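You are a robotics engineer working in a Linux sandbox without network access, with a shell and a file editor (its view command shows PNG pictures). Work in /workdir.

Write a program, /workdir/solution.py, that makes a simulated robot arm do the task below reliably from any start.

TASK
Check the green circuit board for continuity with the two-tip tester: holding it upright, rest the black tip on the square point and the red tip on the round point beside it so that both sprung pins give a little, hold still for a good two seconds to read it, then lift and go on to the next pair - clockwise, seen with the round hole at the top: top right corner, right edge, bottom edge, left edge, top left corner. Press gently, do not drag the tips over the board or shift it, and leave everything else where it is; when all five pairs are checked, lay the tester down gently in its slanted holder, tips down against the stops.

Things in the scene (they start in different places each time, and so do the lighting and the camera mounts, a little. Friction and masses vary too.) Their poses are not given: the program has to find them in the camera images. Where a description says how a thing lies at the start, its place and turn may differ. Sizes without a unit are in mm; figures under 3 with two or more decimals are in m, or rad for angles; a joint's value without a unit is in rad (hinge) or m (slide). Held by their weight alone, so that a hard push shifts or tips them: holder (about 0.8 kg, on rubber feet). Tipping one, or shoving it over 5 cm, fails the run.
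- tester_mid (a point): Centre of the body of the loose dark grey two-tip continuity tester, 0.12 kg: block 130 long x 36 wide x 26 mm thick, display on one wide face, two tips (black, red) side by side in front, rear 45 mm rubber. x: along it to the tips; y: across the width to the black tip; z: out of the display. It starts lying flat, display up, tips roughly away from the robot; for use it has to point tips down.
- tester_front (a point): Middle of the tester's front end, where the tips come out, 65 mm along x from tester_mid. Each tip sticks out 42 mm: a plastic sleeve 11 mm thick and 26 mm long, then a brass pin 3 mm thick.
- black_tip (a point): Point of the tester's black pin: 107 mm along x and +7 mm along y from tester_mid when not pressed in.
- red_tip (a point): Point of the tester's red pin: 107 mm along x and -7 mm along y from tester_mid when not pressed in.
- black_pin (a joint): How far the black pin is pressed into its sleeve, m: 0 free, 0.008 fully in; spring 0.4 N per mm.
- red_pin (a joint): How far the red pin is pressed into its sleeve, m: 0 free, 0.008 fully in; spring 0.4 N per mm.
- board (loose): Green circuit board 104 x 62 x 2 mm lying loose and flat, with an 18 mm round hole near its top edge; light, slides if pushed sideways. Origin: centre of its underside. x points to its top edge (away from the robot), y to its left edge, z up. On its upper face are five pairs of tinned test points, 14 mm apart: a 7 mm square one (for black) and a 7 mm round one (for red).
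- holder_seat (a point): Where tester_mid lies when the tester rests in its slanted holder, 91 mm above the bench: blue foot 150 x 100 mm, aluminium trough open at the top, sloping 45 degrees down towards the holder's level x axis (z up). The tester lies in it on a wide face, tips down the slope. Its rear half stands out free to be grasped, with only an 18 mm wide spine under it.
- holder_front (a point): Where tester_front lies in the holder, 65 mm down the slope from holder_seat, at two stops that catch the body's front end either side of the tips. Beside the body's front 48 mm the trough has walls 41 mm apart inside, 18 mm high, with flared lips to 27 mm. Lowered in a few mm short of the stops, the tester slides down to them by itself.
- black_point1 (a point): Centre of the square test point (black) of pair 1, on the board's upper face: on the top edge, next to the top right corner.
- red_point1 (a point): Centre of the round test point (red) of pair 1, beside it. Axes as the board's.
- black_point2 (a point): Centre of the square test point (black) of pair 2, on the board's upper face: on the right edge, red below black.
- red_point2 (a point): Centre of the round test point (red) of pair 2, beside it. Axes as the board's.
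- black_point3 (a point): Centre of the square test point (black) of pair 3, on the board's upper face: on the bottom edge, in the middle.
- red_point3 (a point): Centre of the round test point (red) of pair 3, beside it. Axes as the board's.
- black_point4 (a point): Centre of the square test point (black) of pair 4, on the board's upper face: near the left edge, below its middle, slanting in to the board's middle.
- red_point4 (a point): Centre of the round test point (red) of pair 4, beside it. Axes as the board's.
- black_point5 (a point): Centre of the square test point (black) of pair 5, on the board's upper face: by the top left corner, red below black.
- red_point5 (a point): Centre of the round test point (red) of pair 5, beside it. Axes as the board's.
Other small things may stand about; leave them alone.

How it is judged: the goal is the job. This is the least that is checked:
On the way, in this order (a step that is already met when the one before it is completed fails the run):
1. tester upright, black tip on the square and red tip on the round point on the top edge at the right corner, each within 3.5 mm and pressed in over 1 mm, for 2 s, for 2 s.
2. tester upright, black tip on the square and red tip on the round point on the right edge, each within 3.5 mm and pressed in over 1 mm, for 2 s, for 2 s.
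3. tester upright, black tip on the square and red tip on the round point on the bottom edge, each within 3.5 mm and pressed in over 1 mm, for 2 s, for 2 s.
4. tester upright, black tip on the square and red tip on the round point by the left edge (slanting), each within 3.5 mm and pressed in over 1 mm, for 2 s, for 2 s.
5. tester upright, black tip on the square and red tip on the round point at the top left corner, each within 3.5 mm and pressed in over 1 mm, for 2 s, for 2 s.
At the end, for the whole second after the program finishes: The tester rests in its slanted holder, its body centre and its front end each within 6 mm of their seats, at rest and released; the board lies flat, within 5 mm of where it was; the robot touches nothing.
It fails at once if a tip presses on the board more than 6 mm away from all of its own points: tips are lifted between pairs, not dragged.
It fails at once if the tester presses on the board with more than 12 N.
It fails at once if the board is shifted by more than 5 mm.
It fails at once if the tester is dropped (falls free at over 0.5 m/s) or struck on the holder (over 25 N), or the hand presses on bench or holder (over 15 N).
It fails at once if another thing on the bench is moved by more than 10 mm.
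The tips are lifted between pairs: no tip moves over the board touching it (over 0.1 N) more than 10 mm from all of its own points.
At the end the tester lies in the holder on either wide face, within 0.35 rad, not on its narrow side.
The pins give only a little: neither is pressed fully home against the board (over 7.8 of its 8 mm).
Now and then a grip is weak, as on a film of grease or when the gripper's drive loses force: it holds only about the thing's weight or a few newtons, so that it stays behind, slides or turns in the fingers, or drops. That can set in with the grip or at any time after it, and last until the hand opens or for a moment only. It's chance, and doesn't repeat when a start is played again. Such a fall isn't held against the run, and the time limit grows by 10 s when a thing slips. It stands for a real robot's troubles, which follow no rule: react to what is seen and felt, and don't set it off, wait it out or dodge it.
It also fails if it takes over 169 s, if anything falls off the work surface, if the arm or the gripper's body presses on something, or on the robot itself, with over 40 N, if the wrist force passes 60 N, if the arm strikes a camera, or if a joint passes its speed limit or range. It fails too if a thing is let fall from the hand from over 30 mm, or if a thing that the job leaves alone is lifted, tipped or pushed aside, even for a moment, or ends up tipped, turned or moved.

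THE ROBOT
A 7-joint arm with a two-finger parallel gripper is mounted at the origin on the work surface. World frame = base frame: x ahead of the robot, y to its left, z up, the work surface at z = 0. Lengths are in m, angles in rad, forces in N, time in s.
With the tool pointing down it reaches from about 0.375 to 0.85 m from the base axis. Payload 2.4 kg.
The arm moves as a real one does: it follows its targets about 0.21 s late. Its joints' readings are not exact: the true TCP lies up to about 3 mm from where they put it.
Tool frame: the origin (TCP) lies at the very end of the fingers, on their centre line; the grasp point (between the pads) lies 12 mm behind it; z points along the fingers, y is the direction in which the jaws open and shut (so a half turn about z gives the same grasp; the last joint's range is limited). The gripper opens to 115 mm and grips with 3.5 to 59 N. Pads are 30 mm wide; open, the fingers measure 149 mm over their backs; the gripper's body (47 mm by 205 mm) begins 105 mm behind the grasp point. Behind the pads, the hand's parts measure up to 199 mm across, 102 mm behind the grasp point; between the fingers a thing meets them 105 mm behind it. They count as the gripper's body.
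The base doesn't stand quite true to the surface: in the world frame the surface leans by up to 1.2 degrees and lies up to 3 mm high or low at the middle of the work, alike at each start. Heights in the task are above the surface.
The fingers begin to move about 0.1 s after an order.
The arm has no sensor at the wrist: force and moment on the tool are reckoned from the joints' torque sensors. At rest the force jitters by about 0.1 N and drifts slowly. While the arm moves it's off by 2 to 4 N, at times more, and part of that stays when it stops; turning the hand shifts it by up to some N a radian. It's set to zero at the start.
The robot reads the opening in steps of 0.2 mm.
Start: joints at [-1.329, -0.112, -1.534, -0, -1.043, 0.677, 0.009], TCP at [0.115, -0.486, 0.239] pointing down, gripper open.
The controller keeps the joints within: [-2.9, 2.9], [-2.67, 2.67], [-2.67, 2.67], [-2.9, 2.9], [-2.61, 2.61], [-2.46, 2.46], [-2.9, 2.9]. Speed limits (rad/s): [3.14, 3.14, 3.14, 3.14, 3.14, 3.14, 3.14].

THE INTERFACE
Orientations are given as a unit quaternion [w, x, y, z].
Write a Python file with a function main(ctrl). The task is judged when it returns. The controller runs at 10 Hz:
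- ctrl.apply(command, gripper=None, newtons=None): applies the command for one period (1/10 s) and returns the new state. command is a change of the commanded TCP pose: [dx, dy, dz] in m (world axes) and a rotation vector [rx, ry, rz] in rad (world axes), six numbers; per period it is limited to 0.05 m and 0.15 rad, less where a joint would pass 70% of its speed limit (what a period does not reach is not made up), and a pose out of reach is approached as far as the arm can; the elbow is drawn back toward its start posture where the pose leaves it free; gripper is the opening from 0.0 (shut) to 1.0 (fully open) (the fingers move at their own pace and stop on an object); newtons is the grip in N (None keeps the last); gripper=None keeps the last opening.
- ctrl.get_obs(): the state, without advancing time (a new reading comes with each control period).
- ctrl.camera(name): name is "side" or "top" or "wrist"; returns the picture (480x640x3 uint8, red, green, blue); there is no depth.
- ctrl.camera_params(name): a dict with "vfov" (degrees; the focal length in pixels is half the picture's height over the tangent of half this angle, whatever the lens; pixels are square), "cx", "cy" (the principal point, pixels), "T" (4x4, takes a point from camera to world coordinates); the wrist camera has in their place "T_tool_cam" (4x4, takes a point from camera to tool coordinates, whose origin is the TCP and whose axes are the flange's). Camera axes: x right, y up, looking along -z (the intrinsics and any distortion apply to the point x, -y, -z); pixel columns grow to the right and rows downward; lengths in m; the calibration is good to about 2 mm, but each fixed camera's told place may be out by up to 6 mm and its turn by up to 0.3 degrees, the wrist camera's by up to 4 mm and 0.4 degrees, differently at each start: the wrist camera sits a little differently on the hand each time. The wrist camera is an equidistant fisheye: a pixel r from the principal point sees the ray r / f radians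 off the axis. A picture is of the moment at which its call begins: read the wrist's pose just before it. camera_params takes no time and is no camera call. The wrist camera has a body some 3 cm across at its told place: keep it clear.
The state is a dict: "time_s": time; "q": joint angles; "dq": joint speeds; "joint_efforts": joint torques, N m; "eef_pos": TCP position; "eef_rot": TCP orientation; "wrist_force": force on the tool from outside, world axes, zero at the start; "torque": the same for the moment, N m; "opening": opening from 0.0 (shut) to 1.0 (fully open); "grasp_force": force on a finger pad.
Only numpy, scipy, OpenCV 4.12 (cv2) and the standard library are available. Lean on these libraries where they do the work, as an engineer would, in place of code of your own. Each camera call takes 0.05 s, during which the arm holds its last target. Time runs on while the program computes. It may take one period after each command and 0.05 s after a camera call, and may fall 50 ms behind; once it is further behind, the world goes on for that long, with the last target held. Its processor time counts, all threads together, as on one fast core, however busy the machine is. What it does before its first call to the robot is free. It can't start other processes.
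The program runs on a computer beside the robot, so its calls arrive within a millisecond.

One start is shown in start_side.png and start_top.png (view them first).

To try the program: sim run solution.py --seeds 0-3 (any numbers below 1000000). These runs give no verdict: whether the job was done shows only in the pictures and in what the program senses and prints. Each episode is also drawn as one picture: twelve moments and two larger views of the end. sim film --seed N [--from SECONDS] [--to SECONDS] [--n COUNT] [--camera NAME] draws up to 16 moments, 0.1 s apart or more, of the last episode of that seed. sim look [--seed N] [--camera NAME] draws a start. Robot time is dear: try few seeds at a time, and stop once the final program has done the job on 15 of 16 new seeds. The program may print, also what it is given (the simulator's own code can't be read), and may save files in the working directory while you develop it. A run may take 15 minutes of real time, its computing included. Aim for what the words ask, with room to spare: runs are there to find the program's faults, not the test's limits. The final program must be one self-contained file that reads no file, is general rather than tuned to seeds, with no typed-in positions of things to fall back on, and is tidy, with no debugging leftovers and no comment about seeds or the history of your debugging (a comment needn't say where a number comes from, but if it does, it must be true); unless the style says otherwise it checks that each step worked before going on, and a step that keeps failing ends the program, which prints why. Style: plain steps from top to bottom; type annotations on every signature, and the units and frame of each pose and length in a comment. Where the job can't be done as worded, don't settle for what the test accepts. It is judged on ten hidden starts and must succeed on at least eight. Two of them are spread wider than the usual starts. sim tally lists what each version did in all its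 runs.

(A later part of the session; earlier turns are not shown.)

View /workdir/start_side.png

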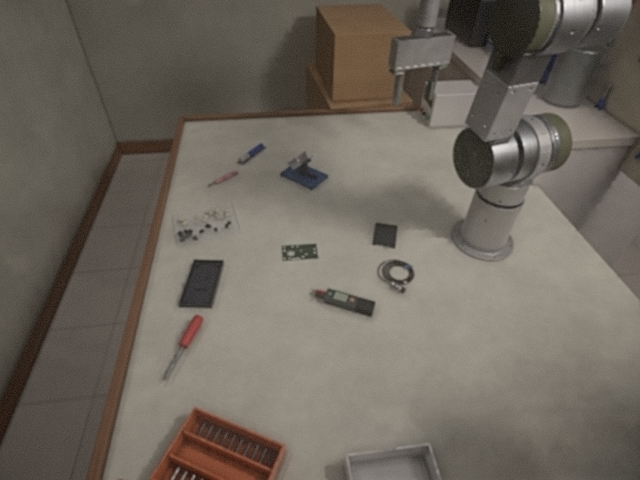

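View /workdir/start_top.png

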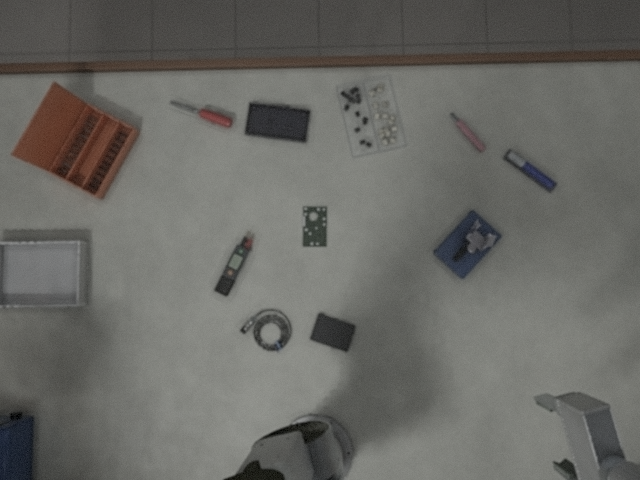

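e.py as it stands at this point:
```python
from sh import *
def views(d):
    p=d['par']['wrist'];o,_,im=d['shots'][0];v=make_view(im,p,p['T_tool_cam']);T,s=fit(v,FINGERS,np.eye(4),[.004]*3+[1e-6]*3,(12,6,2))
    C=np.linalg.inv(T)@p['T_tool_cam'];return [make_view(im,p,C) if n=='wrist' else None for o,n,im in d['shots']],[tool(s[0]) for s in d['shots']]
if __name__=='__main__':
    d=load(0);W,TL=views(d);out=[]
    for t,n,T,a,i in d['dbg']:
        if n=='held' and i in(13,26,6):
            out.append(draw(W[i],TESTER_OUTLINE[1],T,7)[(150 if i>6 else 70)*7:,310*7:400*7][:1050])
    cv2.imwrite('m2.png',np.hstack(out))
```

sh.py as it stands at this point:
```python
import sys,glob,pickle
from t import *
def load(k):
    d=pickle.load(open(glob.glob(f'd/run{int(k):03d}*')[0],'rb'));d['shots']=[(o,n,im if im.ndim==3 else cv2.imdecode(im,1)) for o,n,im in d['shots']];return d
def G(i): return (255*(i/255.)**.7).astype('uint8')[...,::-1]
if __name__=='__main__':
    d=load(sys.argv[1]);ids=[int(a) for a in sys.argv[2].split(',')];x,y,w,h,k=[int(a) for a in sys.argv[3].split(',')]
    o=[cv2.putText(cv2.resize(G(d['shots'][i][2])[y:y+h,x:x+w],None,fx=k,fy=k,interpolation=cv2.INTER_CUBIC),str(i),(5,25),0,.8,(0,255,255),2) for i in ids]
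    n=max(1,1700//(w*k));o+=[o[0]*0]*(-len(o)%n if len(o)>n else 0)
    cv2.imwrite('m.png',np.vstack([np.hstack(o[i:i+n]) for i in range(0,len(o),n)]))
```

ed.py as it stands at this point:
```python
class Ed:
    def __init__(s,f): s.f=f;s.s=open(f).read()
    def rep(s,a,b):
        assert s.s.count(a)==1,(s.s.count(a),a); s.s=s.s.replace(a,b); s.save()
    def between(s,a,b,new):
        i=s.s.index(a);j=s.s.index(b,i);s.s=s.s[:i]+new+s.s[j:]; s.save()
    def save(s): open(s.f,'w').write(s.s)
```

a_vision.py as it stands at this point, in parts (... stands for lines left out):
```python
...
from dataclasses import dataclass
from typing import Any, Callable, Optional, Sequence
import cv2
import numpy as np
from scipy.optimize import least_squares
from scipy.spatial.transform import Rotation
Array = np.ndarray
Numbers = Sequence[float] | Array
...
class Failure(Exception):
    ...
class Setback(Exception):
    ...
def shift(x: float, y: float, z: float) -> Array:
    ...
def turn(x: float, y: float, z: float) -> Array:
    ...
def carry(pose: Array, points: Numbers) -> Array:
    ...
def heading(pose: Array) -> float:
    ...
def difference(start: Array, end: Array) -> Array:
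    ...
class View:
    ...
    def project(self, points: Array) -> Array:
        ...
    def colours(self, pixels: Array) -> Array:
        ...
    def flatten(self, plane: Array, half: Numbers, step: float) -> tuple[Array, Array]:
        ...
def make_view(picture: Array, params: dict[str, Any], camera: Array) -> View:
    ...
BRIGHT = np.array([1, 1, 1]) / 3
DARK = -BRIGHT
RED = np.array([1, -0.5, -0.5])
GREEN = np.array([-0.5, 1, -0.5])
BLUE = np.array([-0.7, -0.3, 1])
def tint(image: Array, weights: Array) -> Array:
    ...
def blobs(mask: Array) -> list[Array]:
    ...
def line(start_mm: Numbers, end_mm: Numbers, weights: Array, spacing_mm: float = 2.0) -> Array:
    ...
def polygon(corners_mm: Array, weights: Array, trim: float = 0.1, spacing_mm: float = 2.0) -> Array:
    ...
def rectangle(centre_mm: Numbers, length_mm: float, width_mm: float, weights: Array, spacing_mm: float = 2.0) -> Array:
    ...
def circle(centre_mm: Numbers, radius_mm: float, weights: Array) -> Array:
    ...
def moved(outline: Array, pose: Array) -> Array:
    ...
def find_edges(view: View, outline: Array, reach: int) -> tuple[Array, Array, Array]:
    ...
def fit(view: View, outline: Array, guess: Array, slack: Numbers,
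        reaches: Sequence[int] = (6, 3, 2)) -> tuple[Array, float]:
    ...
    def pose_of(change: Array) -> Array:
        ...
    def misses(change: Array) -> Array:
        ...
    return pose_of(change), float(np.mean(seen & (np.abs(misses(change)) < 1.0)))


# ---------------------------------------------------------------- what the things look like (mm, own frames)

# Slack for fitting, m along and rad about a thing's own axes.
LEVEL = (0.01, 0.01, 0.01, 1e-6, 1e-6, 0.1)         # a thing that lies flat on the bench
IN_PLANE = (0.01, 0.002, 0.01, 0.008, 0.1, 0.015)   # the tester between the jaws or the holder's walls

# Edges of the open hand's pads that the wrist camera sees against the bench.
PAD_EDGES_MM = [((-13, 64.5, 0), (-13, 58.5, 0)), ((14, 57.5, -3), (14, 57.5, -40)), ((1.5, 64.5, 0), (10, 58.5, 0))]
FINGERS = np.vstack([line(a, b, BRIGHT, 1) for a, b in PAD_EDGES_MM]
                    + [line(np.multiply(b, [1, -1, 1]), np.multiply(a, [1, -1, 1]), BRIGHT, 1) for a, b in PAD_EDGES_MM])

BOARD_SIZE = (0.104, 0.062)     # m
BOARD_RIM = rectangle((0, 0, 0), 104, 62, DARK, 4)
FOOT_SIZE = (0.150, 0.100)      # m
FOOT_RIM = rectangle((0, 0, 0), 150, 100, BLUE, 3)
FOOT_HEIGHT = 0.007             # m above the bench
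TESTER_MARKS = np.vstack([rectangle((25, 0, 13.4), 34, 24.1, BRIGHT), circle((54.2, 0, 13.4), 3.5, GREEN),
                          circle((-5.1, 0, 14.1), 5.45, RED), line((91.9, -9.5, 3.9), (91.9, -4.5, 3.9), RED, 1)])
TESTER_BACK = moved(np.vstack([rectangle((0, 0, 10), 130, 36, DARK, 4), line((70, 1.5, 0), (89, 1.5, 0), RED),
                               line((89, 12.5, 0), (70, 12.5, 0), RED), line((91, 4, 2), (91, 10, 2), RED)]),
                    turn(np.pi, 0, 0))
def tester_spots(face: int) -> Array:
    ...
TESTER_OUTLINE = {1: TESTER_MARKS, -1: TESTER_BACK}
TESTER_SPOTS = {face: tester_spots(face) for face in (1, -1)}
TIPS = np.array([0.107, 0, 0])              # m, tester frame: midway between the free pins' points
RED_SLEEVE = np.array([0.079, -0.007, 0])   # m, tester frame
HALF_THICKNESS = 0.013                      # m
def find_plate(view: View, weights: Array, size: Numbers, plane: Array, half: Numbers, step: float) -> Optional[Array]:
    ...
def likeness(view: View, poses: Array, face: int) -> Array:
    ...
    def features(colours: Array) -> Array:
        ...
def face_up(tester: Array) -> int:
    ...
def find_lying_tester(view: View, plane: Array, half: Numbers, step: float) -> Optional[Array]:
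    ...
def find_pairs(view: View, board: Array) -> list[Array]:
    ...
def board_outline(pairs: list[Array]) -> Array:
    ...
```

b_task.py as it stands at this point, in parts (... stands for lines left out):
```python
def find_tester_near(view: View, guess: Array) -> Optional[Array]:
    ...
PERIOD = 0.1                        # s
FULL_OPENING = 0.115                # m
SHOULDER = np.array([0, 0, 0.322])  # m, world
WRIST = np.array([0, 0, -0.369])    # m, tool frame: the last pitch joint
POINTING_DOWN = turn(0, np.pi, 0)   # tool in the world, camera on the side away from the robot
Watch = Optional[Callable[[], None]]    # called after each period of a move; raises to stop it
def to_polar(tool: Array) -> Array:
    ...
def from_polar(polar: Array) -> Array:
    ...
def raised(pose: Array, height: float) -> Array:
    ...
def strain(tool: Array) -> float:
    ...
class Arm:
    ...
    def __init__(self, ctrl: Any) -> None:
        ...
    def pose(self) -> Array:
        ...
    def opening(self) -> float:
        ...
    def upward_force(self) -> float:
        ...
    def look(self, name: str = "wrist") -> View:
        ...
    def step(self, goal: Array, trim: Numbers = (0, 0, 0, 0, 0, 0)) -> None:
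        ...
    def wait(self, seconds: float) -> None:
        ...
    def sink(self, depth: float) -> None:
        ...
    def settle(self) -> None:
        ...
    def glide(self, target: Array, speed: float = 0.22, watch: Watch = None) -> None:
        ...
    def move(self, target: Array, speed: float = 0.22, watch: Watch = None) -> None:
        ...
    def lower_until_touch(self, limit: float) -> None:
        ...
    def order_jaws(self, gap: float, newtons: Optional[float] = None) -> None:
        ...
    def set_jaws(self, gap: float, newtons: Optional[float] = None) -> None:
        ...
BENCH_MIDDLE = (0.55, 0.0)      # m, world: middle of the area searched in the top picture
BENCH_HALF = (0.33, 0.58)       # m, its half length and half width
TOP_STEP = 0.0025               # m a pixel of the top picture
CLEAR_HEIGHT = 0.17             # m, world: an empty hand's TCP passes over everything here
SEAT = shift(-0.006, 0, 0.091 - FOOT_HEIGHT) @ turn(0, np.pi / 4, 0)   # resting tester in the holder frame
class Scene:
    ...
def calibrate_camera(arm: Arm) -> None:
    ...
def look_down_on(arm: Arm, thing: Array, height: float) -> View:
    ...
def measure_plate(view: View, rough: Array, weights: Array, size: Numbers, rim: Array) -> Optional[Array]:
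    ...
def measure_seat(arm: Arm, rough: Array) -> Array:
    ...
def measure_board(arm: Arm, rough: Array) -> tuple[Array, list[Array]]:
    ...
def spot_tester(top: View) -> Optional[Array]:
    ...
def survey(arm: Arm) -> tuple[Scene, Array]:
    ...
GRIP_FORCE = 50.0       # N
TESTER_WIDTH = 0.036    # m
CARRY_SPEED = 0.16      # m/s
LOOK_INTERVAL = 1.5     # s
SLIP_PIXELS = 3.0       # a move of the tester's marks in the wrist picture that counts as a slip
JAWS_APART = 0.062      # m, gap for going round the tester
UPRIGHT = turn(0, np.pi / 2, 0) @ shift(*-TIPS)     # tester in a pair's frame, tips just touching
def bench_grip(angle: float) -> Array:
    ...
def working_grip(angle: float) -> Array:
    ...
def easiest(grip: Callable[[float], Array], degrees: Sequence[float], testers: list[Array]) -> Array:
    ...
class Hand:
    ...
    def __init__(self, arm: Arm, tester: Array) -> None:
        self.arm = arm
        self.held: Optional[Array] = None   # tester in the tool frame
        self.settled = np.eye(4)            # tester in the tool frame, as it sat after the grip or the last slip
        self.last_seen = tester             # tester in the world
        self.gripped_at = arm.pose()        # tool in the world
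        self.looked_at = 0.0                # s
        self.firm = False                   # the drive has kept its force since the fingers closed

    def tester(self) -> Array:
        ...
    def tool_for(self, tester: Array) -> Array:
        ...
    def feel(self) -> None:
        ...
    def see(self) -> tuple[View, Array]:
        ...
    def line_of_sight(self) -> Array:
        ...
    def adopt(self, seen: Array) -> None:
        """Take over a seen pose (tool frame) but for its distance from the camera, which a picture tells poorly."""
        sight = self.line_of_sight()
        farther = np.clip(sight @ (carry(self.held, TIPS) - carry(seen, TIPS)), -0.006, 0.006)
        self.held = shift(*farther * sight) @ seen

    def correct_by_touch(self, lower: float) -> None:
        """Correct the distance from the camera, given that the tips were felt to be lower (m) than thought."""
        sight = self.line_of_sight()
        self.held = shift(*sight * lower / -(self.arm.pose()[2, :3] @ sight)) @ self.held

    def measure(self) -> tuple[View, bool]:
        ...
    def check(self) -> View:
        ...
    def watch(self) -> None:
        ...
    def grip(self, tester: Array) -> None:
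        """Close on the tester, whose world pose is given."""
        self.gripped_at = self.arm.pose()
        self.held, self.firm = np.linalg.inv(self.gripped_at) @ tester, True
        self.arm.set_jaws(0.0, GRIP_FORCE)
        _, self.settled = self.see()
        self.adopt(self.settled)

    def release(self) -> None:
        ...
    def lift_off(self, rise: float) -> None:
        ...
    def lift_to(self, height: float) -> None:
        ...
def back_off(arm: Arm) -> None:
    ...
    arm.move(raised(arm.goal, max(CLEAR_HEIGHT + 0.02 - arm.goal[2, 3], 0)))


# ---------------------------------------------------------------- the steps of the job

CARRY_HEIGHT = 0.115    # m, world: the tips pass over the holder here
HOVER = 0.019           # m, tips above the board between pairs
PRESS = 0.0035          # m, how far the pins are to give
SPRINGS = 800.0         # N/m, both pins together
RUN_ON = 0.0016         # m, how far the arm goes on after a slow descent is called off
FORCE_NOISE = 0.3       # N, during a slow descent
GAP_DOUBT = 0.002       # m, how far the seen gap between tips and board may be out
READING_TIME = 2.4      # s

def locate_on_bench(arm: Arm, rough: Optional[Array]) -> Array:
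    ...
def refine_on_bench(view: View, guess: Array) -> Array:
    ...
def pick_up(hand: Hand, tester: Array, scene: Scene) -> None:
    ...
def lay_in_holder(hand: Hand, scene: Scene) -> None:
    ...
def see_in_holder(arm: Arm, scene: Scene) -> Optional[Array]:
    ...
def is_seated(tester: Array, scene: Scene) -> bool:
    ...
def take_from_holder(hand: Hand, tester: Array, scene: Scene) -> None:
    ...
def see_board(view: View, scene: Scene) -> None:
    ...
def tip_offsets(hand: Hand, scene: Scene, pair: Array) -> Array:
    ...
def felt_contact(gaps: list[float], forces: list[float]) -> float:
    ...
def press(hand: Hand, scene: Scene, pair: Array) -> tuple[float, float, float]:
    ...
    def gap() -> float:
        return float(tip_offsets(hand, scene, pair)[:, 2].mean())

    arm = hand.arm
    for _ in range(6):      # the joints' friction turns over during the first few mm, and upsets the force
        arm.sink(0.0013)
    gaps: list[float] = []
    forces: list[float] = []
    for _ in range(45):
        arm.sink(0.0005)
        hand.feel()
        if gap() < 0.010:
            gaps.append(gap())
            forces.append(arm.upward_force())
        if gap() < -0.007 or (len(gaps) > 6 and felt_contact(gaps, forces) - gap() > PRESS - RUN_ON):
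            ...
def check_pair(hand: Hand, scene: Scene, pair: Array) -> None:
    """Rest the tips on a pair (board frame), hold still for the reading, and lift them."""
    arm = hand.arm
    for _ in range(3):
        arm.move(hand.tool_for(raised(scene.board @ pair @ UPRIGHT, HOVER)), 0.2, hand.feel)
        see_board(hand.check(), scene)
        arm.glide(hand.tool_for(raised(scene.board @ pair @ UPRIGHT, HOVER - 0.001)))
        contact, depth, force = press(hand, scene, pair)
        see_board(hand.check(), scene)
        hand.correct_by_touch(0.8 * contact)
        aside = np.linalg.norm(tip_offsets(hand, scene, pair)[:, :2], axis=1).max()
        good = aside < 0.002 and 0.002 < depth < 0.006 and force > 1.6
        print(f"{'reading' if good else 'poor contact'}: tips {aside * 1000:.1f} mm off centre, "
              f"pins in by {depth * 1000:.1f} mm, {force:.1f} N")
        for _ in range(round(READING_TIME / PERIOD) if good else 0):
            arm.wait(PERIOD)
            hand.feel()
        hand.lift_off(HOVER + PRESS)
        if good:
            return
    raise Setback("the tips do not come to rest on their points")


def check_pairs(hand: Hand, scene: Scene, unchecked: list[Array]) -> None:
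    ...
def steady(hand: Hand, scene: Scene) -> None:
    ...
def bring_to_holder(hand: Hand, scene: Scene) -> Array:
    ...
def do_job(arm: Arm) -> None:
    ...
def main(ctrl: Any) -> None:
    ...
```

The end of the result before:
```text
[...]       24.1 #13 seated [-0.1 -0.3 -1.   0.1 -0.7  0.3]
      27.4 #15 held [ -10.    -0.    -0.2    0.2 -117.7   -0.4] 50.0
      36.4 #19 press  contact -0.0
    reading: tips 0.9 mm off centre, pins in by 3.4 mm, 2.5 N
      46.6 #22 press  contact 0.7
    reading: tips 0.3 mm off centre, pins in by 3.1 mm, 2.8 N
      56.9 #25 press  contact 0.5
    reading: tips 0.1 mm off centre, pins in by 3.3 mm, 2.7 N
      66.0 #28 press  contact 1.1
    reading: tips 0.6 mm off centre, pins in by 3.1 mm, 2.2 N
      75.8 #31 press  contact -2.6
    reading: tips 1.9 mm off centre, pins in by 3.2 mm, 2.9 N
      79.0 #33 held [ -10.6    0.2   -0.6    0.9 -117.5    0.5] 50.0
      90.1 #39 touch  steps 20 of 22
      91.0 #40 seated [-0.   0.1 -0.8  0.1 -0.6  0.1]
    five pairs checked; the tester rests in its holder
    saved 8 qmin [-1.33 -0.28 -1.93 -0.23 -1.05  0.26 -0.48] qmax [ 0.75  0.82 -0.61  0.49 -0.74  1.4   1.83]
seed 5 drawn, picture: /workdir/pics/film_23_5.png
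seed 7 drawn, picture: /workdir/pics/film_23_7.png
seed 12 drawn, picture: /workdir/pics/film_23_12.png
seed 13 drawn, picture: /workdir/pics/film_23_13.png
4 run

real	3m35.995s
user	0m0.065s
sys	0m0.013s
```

```bash
cd /workdir; cat > e6.py <<'E'
from e import *
for k in sys.argv[1:]:
  d=load(k);L=d['log'];print('run',k)
  for t,n,T,a,i in d['dbg']:
    if n=='press':
        j=[m for m,l in enumerate(L) if l[0]['time_s']<=t][-1]
        print(t,a,S([T for tt,n,T,a,_ in d['dbg'] if n=='board' and tt<t][-1]),S([T for tt,n,T,a,_ in d['dbg'] if n=='board' and tt>=t][0]),S([T for tt,n,T,a,_ in d['dbg'] if n=='held' and tt<t][-1]))
        print('z ',' '.join(f"{(l[0]['eef_pos'][2]-L[j][0]['eef_pos'][2])*1e3:4.1f}" for l in L[j-28:j+1]+L[j+5:j+24:6]))
        print('F ',' '.join(f"{l[0]['wrist_force'][2]-L[j-15][0]['wrist_force'][2]:4.1f}" for l in L[j-28:j+1]+L[j+5:j+24:6]))
E
python3 e6.py 8; python3 - <<'E'
from e import *
d=load(10)
for t,n,T,a,i in d['dbg']:
    if t<42 and T is not None: print(round(t,1),i,n,S(T),a if n=='held' else '')
print([(round(l[0]['time_s'],1),round(l[0]['opening']*115,1),round(l[0]['grasp_force'],1)) for l in d['log'] if 26<l[0]['time_s']<28])
E
python3 sh.py 8 19,22,25,28,31,30 310,150,70,56,8; cp m.png m2.png; python3 sh.py 10 9,10,11,14,15,16,22,25 290,70,140,220,3
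```

View /workdir/m2.png

View /workdir/m.png

```text
run 8
36.4 ('contact', -6.071532165918825e-14) [618.  -13.3   0.9   0.1  -0.  -35.8] [618.1 -13.4   1.1   0.2  -0.  -35.8] [ -10.4    0.2   -0.1 -179.5  -62.3 -179.1]
z  12.9 12.4 11.9 11.4 10.9 10.4  9.9  9.4  8.8  8.3  7.8  7.3  6.8  6.3  5.8  5.3  4.8  4.3  3.8  3.4  3.0  2.5  2.1  1.6  1.1  0.6  0.2  0.1  0.0 -0.3 -0.5 -0.5 -0.6
F   0.1  0.2  0.5  0.6  0.4  0.4  0.4  0.3  0.4  0.3  0.3  0.2  0.0  0.0 -0.1 -0.3 -0.3 -0.3 -0.2  0.2  0.5  0.9  1.3  1.6  1.9  2.2  2.4  2.6  2.6  2.5  2.7  2.5  2.6
46.65 ('contact', 0.699999999999935) [617.6 -13.4   1.3   0.1   0.6 -35.9] [617.7 -13.2   1.1   0.1   0.7 -35.9] [ -10.5    0.2   -0.3  179.7  -62.4 -178.8]
z  14.2 13.5 13.1 12.7 12.4 11.5 10.1  9.5  8.9  8.4  7.9  7.3  6.8  6.3  5.8  5.3  4.9  4.3  3.9  3.3  2.9  2.4  2.0  1.5  1.1  0.6  0.2  0.1  0.0 -0.3 -0.7 -0.8 -0.2
F   0.0 -0.0 -0.2 -0.3 -0.1 -0.3 -0.3 -0.4 -0.4 -0.5 -0.3 -0.3 -0.2  0.0 -0.2 -0.3 -0.1 -0.1 -0.2 -0.2 -0.2  0.3  0.6  1.0  1.4  1.8  2.1  2.4  2.5  2.7  2.9  3.2  2.4
56.9 ('contact', 0.4999999999999363) [618.3 -13.    1.    0.2   0.2 -35.8] [618.3 -12.8   1.2   0.2  -0.  -35.9] [ -10.4   -0.     0.4  179.7  -62.3 -179.2]
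z  13.9 13.6 13.3 13.0 12.6 11.3 10.0  9.2  8.6  8.0  7.5  7.2  6.7  6.2  5.8  5.3  4.9  4.5  4.0  3.6  3.2  2.7  2.2  1.7  1.2  0.6  0.3  0.1  0.0 -0.2 -0.4 -0.5 -0.6
F   0.4  0.4  0.4  0.4  0.5  0.5  0.3  0.2  0.3  0.5  0.4  0.3  0.2  0.0 -0.1  0.0 -0.0  0.1  0.0 -0.0  0.3  0.7  1.2  1.5  2.1  2.4  2.8  2.7  2.9  3.3  3.3  3.4  3.4
66.05 ('contact', 1.0999999999999326) [618.1 -13.6   1.8   0.3   0.  -35.9] [618.2 -13.5   1.8   0.3   0.1 -35.9] [ -10.3   -0.1    0.9  179.4  -62.3 -179. ]
z  16.8 14.5 12.7 11.8 11.2 10.6 10.0  9.5  9.0  8.5  8.0  7.5  7.1  6.6  6.1  5.6  5.1  4.6  4.1  3.5  3.0  2.4  1.9  1.4  0.9  0.5  0.2  0.1  0.0 -0.3 -0.4 -0.6 -0.3
F   0.1 -0.4 -0.4 -0.3 -0.6 -0.5 -0.4 -0.4 -0.3 -0.2 -0.1 -0.0  0.1  0.0  0.1  0.0  0.1  0.1  0.3  0.5  0.6  0.7  0.8  0.9  1.2  1.6  2.0  2.0  2.1  2.2  2.3  2.2  1.5
75.8 ('contact', -2.600000000000045) [617.5 -14.1   2.7   0.    0.4 -35.7] [617.6 -14.    2.7  -0.2   0.6 -35.8] [ -10.6   -0.1    1.8  179.5  -62.5 -179. ]
z  12.7 12.2 11.8 11.3 10.8 10.3  9.8  9.3  8.8  8.3  7.8  7.3  6.7  6.3  5.8  5.3  4.8  4.3  3.8  3.3  2.9  2.5  2.0  1.5  1.1  0.6  0.2  0.1  0.0 -0.1 -0.1 -0.3 -0.4
F   0.4  0.2  0.4  0.2  0.1  0.1  0.0  0.1  0.1 -0.0 -0.2 -0.1 -0.3  0.0  0.0 -0.0  0.1  0.2  0.1 -0.1  0.2  0.4  0.9  1.5  2.1  2.4  2.6  2.8  2.9  2.6  2.6  2.5  2.5
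5.8 3 seat [528.1 250.7  93.8   0.   45.    1.3] 
5.8 3 board [491.3 120.9   2.4   0.   -0.   17.3] 
9.2 4 tester [ 503.7 -241.9   11.     0.     0.   -37.4] 
11.3 5 tester [ 503.8 -241.2    9.9   -0.     0.   -37.3] 
13.9 7 held [  -9.1   -0.4   -1.   179.8  -15.2 -179.8] (47.53493249416351,)
15.5 8 held [  -9.1   -0.3   -1.2  179.8  -15.3 -179.8] (47.5364975631237,)
17.1 9 held [  -9.1   -0.3   -1.3  179.8  -15.4 -179.9] (47.53531515598297,)
19.7 10 held [  -9.    -1.    -1.2  177.   -15.3 -179.9] (47.53599554300308,)
20.9 11 held [ -10.    -0.4   -1.5  179.9  -12.6 -180. ] (47.535939663648605,)
21.4 12 held [ -10.    -0.4   -1.3  179.8  -12.6 -179.9] (47.534903436899185,)
24.1 13 seated [-1.2  0.3  1.2 -0.1  0.   0.6] 
27.4 15 held [  -7.8   -0.1   -0.5  179.6  -63.  -179.6] (50.00026434659958,)
27.9 16 held [  -7.8   -0.1   -0.5  179.6  -63.  -179.6] (50.00074177980423,)
31.2 17 seated [-3.2  0.8  1.5 -0.1 -0.5  0.6] 
33.4 19 held [ -10.4   -0.    -0.1 -179.4  -62.2  179.3] (49.99970221426338,)
34.9 20 held [ -10.4   -0.1   -0.1 -179.3  -62.2  179.2] (49.99820524128154,)
36.4 21 held [ -11.     0.1   -0.3 -179.8  -62.5  179.8] (49.999899559188634,)
37.8 22 held [ -10.9   -0.    -0.2 -179.6  -62.3  179.5] (49.99928953126073,)
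37.8 22 board [490.7 120.9   2.8   0.1  -0.1  17.4] 
41.0 23 held [ -10.9    0.    -0.3 -179.6  -62.4  179.6] (49.999662204645574,)
41.0 23 board [491.2 121.    3.5   0.1  -0.4  17.5] 
41.8 24 held [ -10.8   -0.3    3.2 -179.6  -62.4  179.5] (49.9998630490154,)
[(26.1, 62.0, 0.0), (26.2, 62.0, 0.0), (26.3, 62.0, 0.0), (26.4, 54.4, 0.0), (26.5, 42.6, 0.0), (26.6, 35.6, 50.0), (26.7, 35.6, 50.0), (26.9, 35.7, 30.9), (26.9, 35.7, 19.6), (27.1, 35.7, 19.5), (27.1, 35.7, 19.5), (27.2, 35.6, 50.0), (27.4, 35.6, 50.0), (27.4, 35.6, 50.0), (27.6, 35.6, 50.0), (27.7, 35.6, 50.0), (27.8, 35.6, 50.0), (27.9, 35.6, 50.0)]
```

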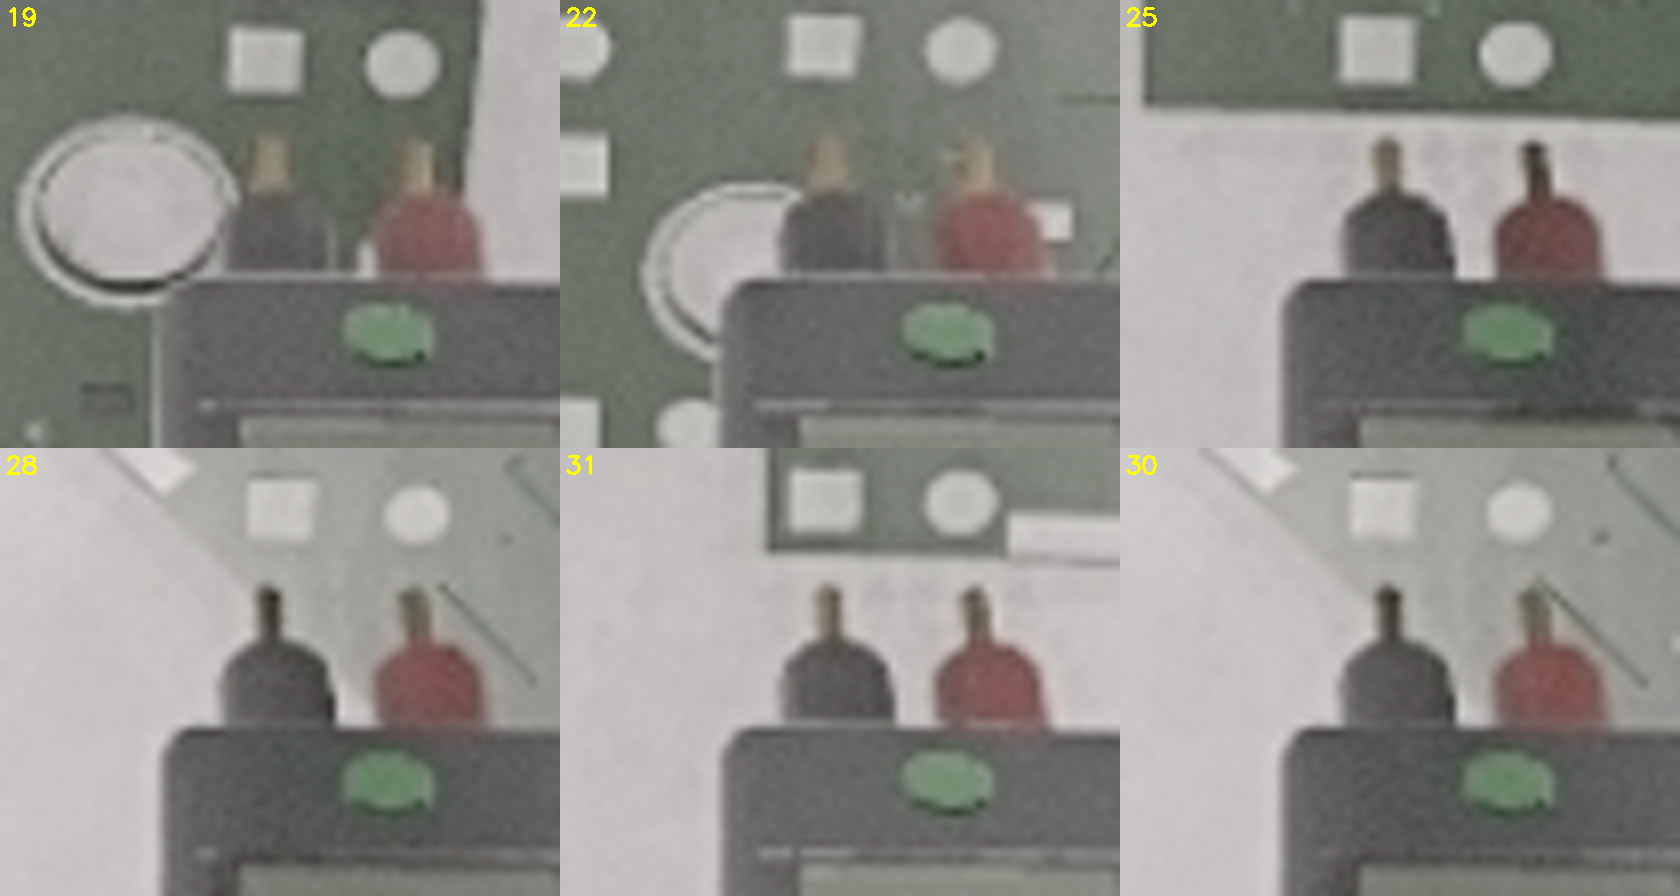

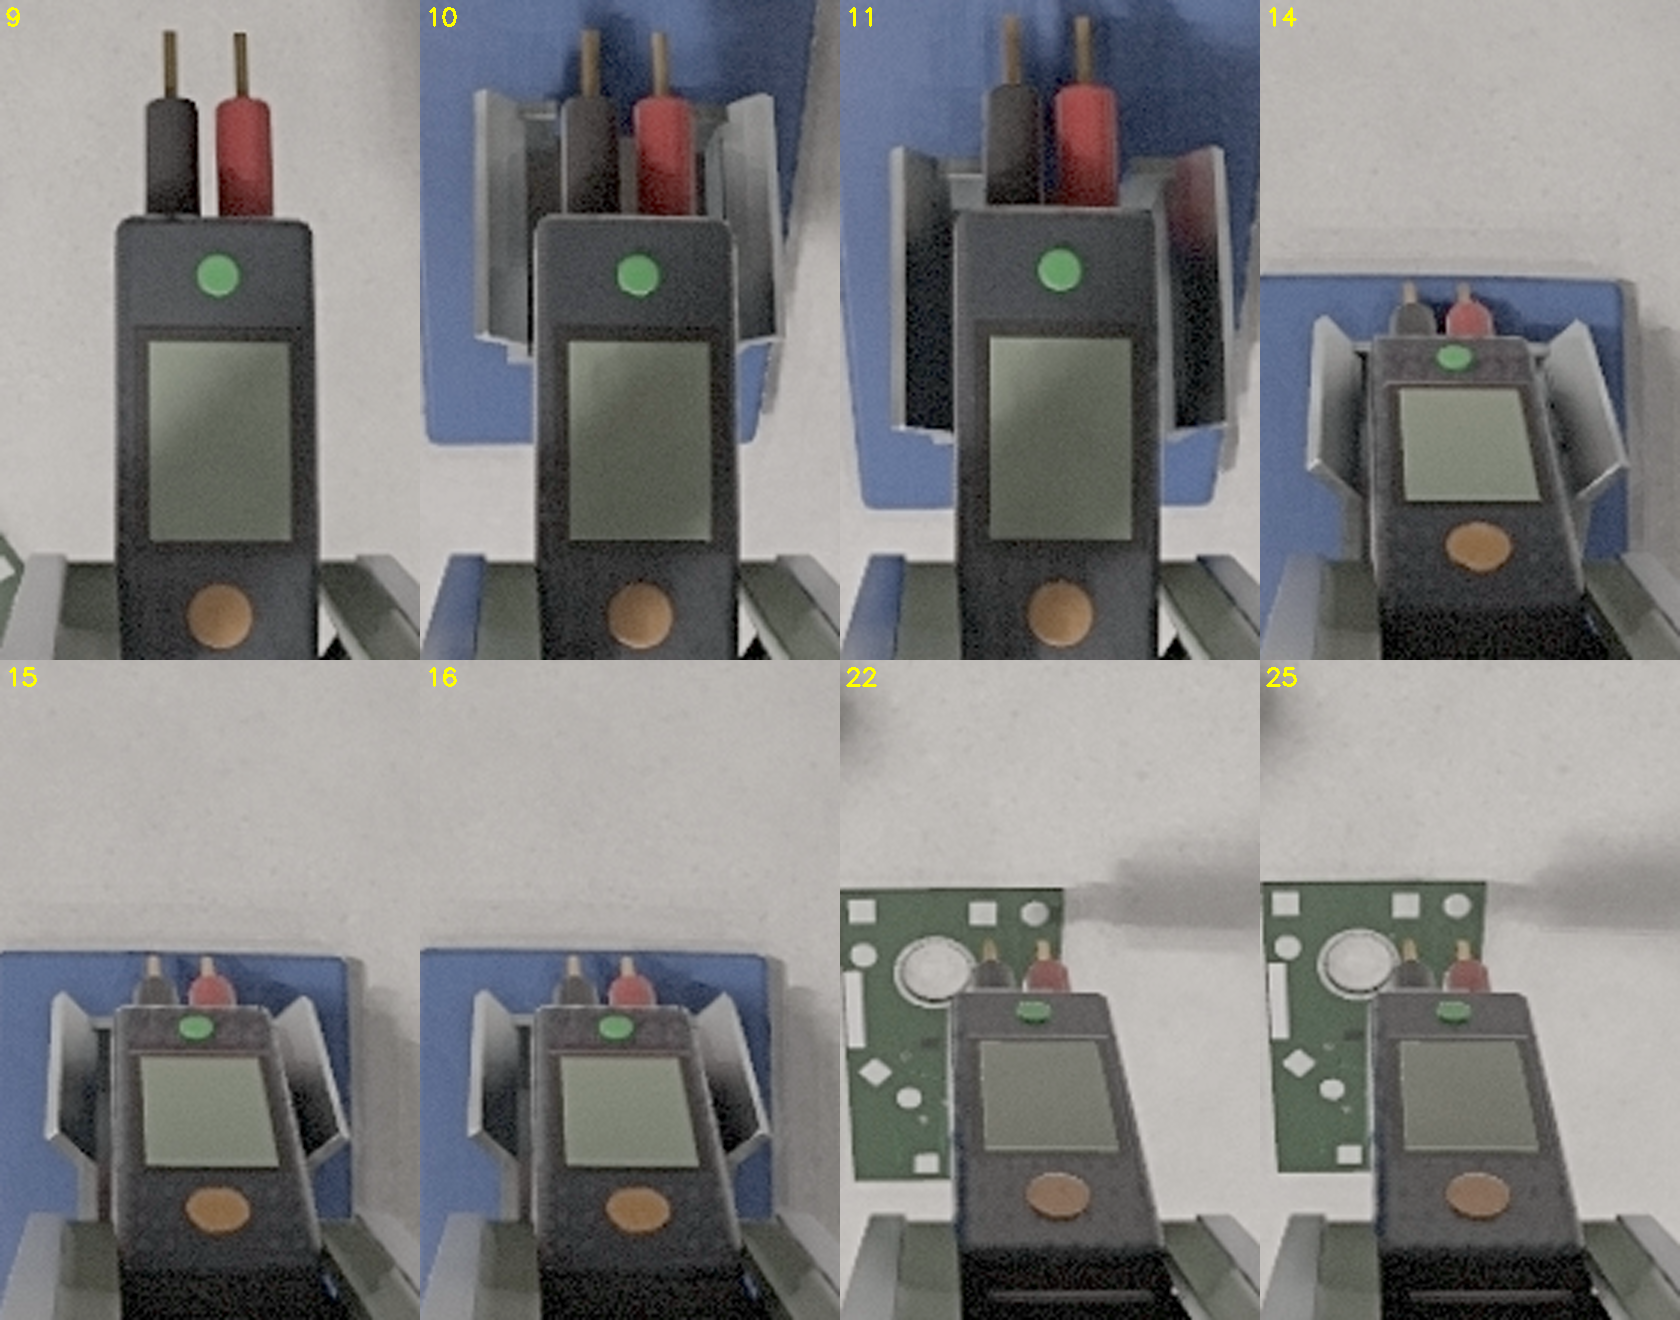

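```bash
cd /workdir; python3 - <<'E'
from ed import Ed
e=Ed('a_vision.py')
e.rep("IN_PLANE = (0.01, 0.002, 0.01, 0.008, 0.1, 0.015) ","IN_PLANE = (0.01, 0.002, 0.01, 1e-6, 0.1, 0.015)  ")
e=Ed('b_task.py')
e.rep("PRESS = 0.0035 ","PRESS = 0.004  ")
e.rep("""            gaps.append(gap())
            forces.append(arm.upward_force())
""","""            gaps, forces = gaps[-14:] + [gap()], forces[-14:] + [arm.upward_force()]    # older forces have drifted
""")
e.rep("hand.correct_by_touch(0.8 * contact)","hand.correct_by_touch(contact)")
e.rep("""        sight = self.line_of_sight()
        self.held = shift(*sight * lower / -(self.arm.pose()[2, :3] @ sight)) @ self.held
""","""        sight = self.line_of_sight()
        weight = 0.5 if self.touched else 0.9   # a touch is good to about 1 mm: later ones are averaged in
        self.held = shift(*sight * weight * lower / -(self.arm.pose()[2, :3] @ sight)) @ self.held
        self.touched = True
""")
e.rep("""        self.firm = False                   #""","""        self.touched = False                # the tips have been felt on the board since the fingers closed
        self.firm = False                   #""")
e.rep("self.held, self.firm = np.linalg.inv(self.gripped_at) @ tester, True","self.held = np.linalg.inv(self.gripped_at) @ tester\n        self.firm, self.touched = True, False")
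E
cat > c_inj.py <<'E'

# development only: lets the fingers go slack at a chosen moment, until the program next orders them
_apply = _C.apply
_I = {'grips': 0, 't0': None, 'on': False, 'done': False}
def _inj(s, cmd, **k):
    t = _REC['log'][-1][0]['time_s'] if _REC['log'] else 0
    if _I['grips'] == 0 and 'plan' not in _I:
        n = 0
        while True:
            try: os.close(os.open(f'd/inj{TAG}_{n}', os.O_CREAT | os.O_EXCL)); break
            except FileExistsError: n += 1
        _I['plan'] = PLANS[n]; print('plan', PLANS[n])
    if k.get('gripper') is not None:
        _I['on'] = False
        if k['gripper'] == 0: _I['grips'] += 1; _I['t0'] = t
    g, delay, shut = _I['plan']
    if not _I['done'] and _I['grips'] == g and t > _I['t0'] + delay:
        _I.update(done=True, on=t); k = dict(gripper=.0364 / .115); print('INJECT', round(t, 1))
    elif _I['on'] and shut and t > _I['on'] + shut:
        _I['on'] = False; k = dict(gripper=0.)
    return _apply(s, cmd, **k)
_C.apply = _inj
E
(cat a_vision.py b_task.py c_rec.py c_inj.py; echo "TAG='a'; PLANS=[(1,4.0,.6),(2,4.3,.6),(2,18.3,0),(2,12.0,0)]") > inj.py; time sim run inj.py --seeds 14-17
```

```text
seed 14: ran (120.69 s, 0.54 s of it while the program computed)
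  peaks (forces smoothed over 0.04 s; joint_speed as a share of its limit): {'wrist_N': 2.69, 'joint_speed': 0.42}
  printed:
    plan (2, 4.3, 0.6)
       6.4 #3 seat [535.3 374.   97.5   2.9  44.9  -7.1]
       6.4 #3 board [539.9  26.8   2.5   0.   -0.    1.5] [ 45 -16   0  13 -24 -90 -44   0   0 -13  17 -45  39  24 -90]
      10.0 #4 tester [ 582.  -167.1    9.9    0.    -0.    11.6]
      12.5 #5 tester [ 581.1 -167.4   10.     0.    -0.    11.7]
      15.0 #7 held [  -8.8   -0.5    0.7    0.1 -165.9   -0. ] 50.0
      24.8 #12 touch  steps 22 of 22
      25.7 #13 seated [ 0.3 -0.2 -2.5  0.  -1.   0.1]
      29.5 #15 held [ -10.8   -0.3   -0.3   -0.5 -117.4    0.3] 50.0
    INJECT 32.6
    setback at 32.8 s: the grip has lost its force
    setback at 34.0 s: the tester is not in the hand
      37.3 #19 tester [489.5  29.3  15.1   0.   -0.  -18.8]
      39.7 #20 tester [489.5  30.3  16.9   0.   -0.  -18.7]
      42.2 #22 held [  -8.3   -0.5    2.6   -0.5 -167.     0.1] 50.0
      50.6 #26 touch  steps 22 of 22
      51.5 #27 seated [ 0.3  0.1 -2.   0.  -0.6  0.5]
      55.2 #29 held [ -10.6   -0.3    0.3   -0.5 -117.8    0.3] 50.0
      64.8 #33 press  contact -0.8
    reading: tips 0.5 mm off centre, pins in by 3.5 mm, 2.6 N
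      75.1 #36 press  contact 0.9
    reading: tips 0.4 mm off centre, pins in by 3.6 mm, 2.6 N
      85.7 #39 press  contact 0.1
    reading: tips 0.2 mm off centre, pins in by 3.9 mm, 3.1 N
      95.2 #42 press  contact -0.6
    reading: tips 0.4 mm off centre, pins in by 3.8 mm, 2.9 N
     104.7 #45 press  contact -0.8
    reading: tips 0.3 mm off centre, pins in by 3.4 mm, 3.0 N
     116.6 #51 touch  steps 22 of 22
     117.5 #52 seated [-0.4  0.1 -1.6  0.  -0.6  0.3]
    five pairs checked; the tester rests in its holder
    saved 13 qmin [-1.33 -0.41 -2.17 -0.27 -1.05  0.17 -0.68] qmax [ 0.84  0.87 -0.63  0.49 -0.72  1.37  1.43]
seed 15: ran (105.45 s, 0.3 s of it while the program computed)
  peaks (forces smoothed over 0.04 s; joint_speed as a share of its limit): {'wrist_N': 2.81, 'joint_speed': 0.35}
  printed:
    plan (1, 4.0, 0.6)
       6.1 #3 seat [563.8 248.   94.7  -8.6  44.4  20.7]
       6.1 #3 board [644.5  19.2   1.2   0.   -0.   -2.9] [ 45 -16   0  13 -24 -91 -44   0   0 -13  17 -45  39  24 -90]
       9.4 #4 tester [ 548.  -197.2    7.9    0.     0.    -5.4]
      11.5 #5 tester [ 548.1 -197.6    9.     0.    -0.    -5.3]
      14.0 #7 held [  -8.8   -0.4   -0.9    0.1 -164.8   -0. ] 50.0
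    INJECT 16.8
    setback at 17.0 s: the grip has lost its force
    setback at 18.0 s: the tester is not in the hand
      21.5 #10 tester [602.3 132.9  12.9  -0.   -0.  -12.8]
      23.9 #11 tester [602.6 133.4  13.5  -0.   -0.  -12.7]
      34.2 #16 touch  steps 21 of 24
      35.1 #17 seated [ 0.2 -0.9 -0.7  0.  -0.4  0.3]
      38.8 #19 held [  -9.1   -0.4    1.7   -0.5 -115.2    0.3] 50.0
      47.6 #22 press  contact -1.7
    reading: tips 0.3 mm off centre, pins in by 4.0 mm, 2.8 N
      58.4 #25 press  contact 2.8
    reading: tips 1.4 mm off centre, pins in by 3.7 mm, 2.6 N
      69.1 #28 press  contact -0.3
    reading: tips 0.2 mm off centre, pins in by 3.8 mm, 3.1 N
      78.7 #31 press  contact -0.6
    reading: tips 0.6 mm off centre, pins in by 3.6 mm, 3.2 N
      88.7 #34 press  contact -0.7
    reading: tips 0.5 mm off centre, pins in by 3.9 mm, 3.0 N
     101.3 #41 touch  steps 19 of 23
     102.2 #42 seated [ 0.1 -0.6 -0.3  0.  -0.6  0.3]
    five pairs checked; the tester rests in its holder
    saved 14 qmin [-1.33 -0.27 -1.94 -0.17 -1.05  0.2  -0.36] qmax [ 0.45  0.99 -0.35  0.47 -0.6   1.62  1.44]
seed 16: ran (49.29 s, 0.84 s of it while the program computed)
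  peaks (forces smoothed over 0.04 s; joint_speed as a share of its limit): {'wrist_N': 2.67, 'joint_speed': 0.32}
  printed:
    plan (2, 18.3, 0)
       5.2 #3 seat [ 529.7 -396.2   87.4    1.9   45.    -4.5]
       5.2 #3 board [646.2 -56.6   1.4  -0.   -0.   -9. ] [ 45 -16   0  13 -24 -90 -44   0   0 -13  17 -45  39  24 -90]
       8.5 #4 tester [424.1 274.2  17.7   0.   -0.    8.1]
      10.9 #5 tester [423.3 274.9  17.6   0.   -0.    8.1]
      13.5 #7 held [  -8.    -0.4    0.2    0.  -165.6   -0. ] 50.0
      23.6 #12 touch  steps 20 of 23
      24.5 #13 seated [ 1.5  0.  -0.1  0.  -0.4  0.3]
      28.0 #15 held [  -8.5   -0.4    1.2    0.3 -114.7   -0.2] 50.0
      37.2 #19 press  contact -0.8
    reading: tips 0.2 mm off centre, pins in by 3.9 mm, 3.0 N
    INJECT 45.1
    setback at 45.4 s: the grip has lost its force
    stopped: the tester is between the fingers, but so that it cannot be made out
    saved 11 qmin [-1.33 -0.35 -2.12 -0.25 -1.08  0.18 -0.83] qmax [ 0.73  0.99 -0.35  0.44 -0.59  1.63  1.29]
seed 17: ran (65.95 s, 0.15 s of it while the program computed)
  peaks (forces smoothed over 0.04 s; joint_speed as a share of its limit): {'wrist_N': 4.25, 'joint_speed': 0.59}
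  printed:
    plan (2, 12.0, 0)
       6.2 #3 seat [554.4 265.9  94.9  -1.4  45.    3.3]
       6.2 #3 board [660.6  42.5   1.2   0.   -0.   -4.3] [ 45 -16   0  13 -24 -90 -44   0   0 -13  17 -45  39  24 -90]
      10.2 #4 tester [ 398.1 -357.3    7.4    0.     0.   -23.3]
      12.4 #5 tester [ 398.2 -356.8    7.4    0.    -0.   -23.2]
      15.0 #7 held [  -8.9   -0.4   -0.7    0.2 -164.9   -0. ] 49.98
      16.6 #8 held [  -6.5   -0.3    2.     0.4 -161.5   -0.1] 50.0
    setback at 16.6 s: the tester has slipped in the fingers
      26.4 #14 touch  steps 20 of 23
      27.3 #15 seated [-0.6 -0.1 -1.5  0.  -0.6  0. ]
      30.7 #17 held [  -8.9   -0.3    0.6   -0.3 -114.8    0.2] 49.81
      39.2 #21 press  contact 0.5
    reading: tips 1.1 mm off centre, pins in by 3.6 mm, 3.0 N
    INJECT 41.5
    setback at 41.7 s: the grip has lost its force
      42.1 #23 held [ -11.7   -0.1   -3.5   -0.1 -112.9    0.1] 0.0
    setback at 43.0 s: the tester is not in the hand
    setback at 56.2 s: the tester is not where it was seen
    stopped: the tester is nowhere to be seen lying flat on the bench
    saved 12 qmin [-1.33 -0.28 -2.06 -0.21 -1.05  0.18 -0.48] qmax [ 0.6   1.15 -0.21  0.15 -0.36  1.83  0.62]
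seed 14 drawn, picture: /workdir/pics/film_27_14.png
seed 15 drawn, picture: /workdir/pics/film_27_15.png
seed 16 drawn, picture: /workdir/pics/film_27_16.png
seed 17 drawn, picture: /workdir/pics/film_27_17.png
4 run

real	5m46.539s
user	0m0.068s
sys	0m0.022s
```

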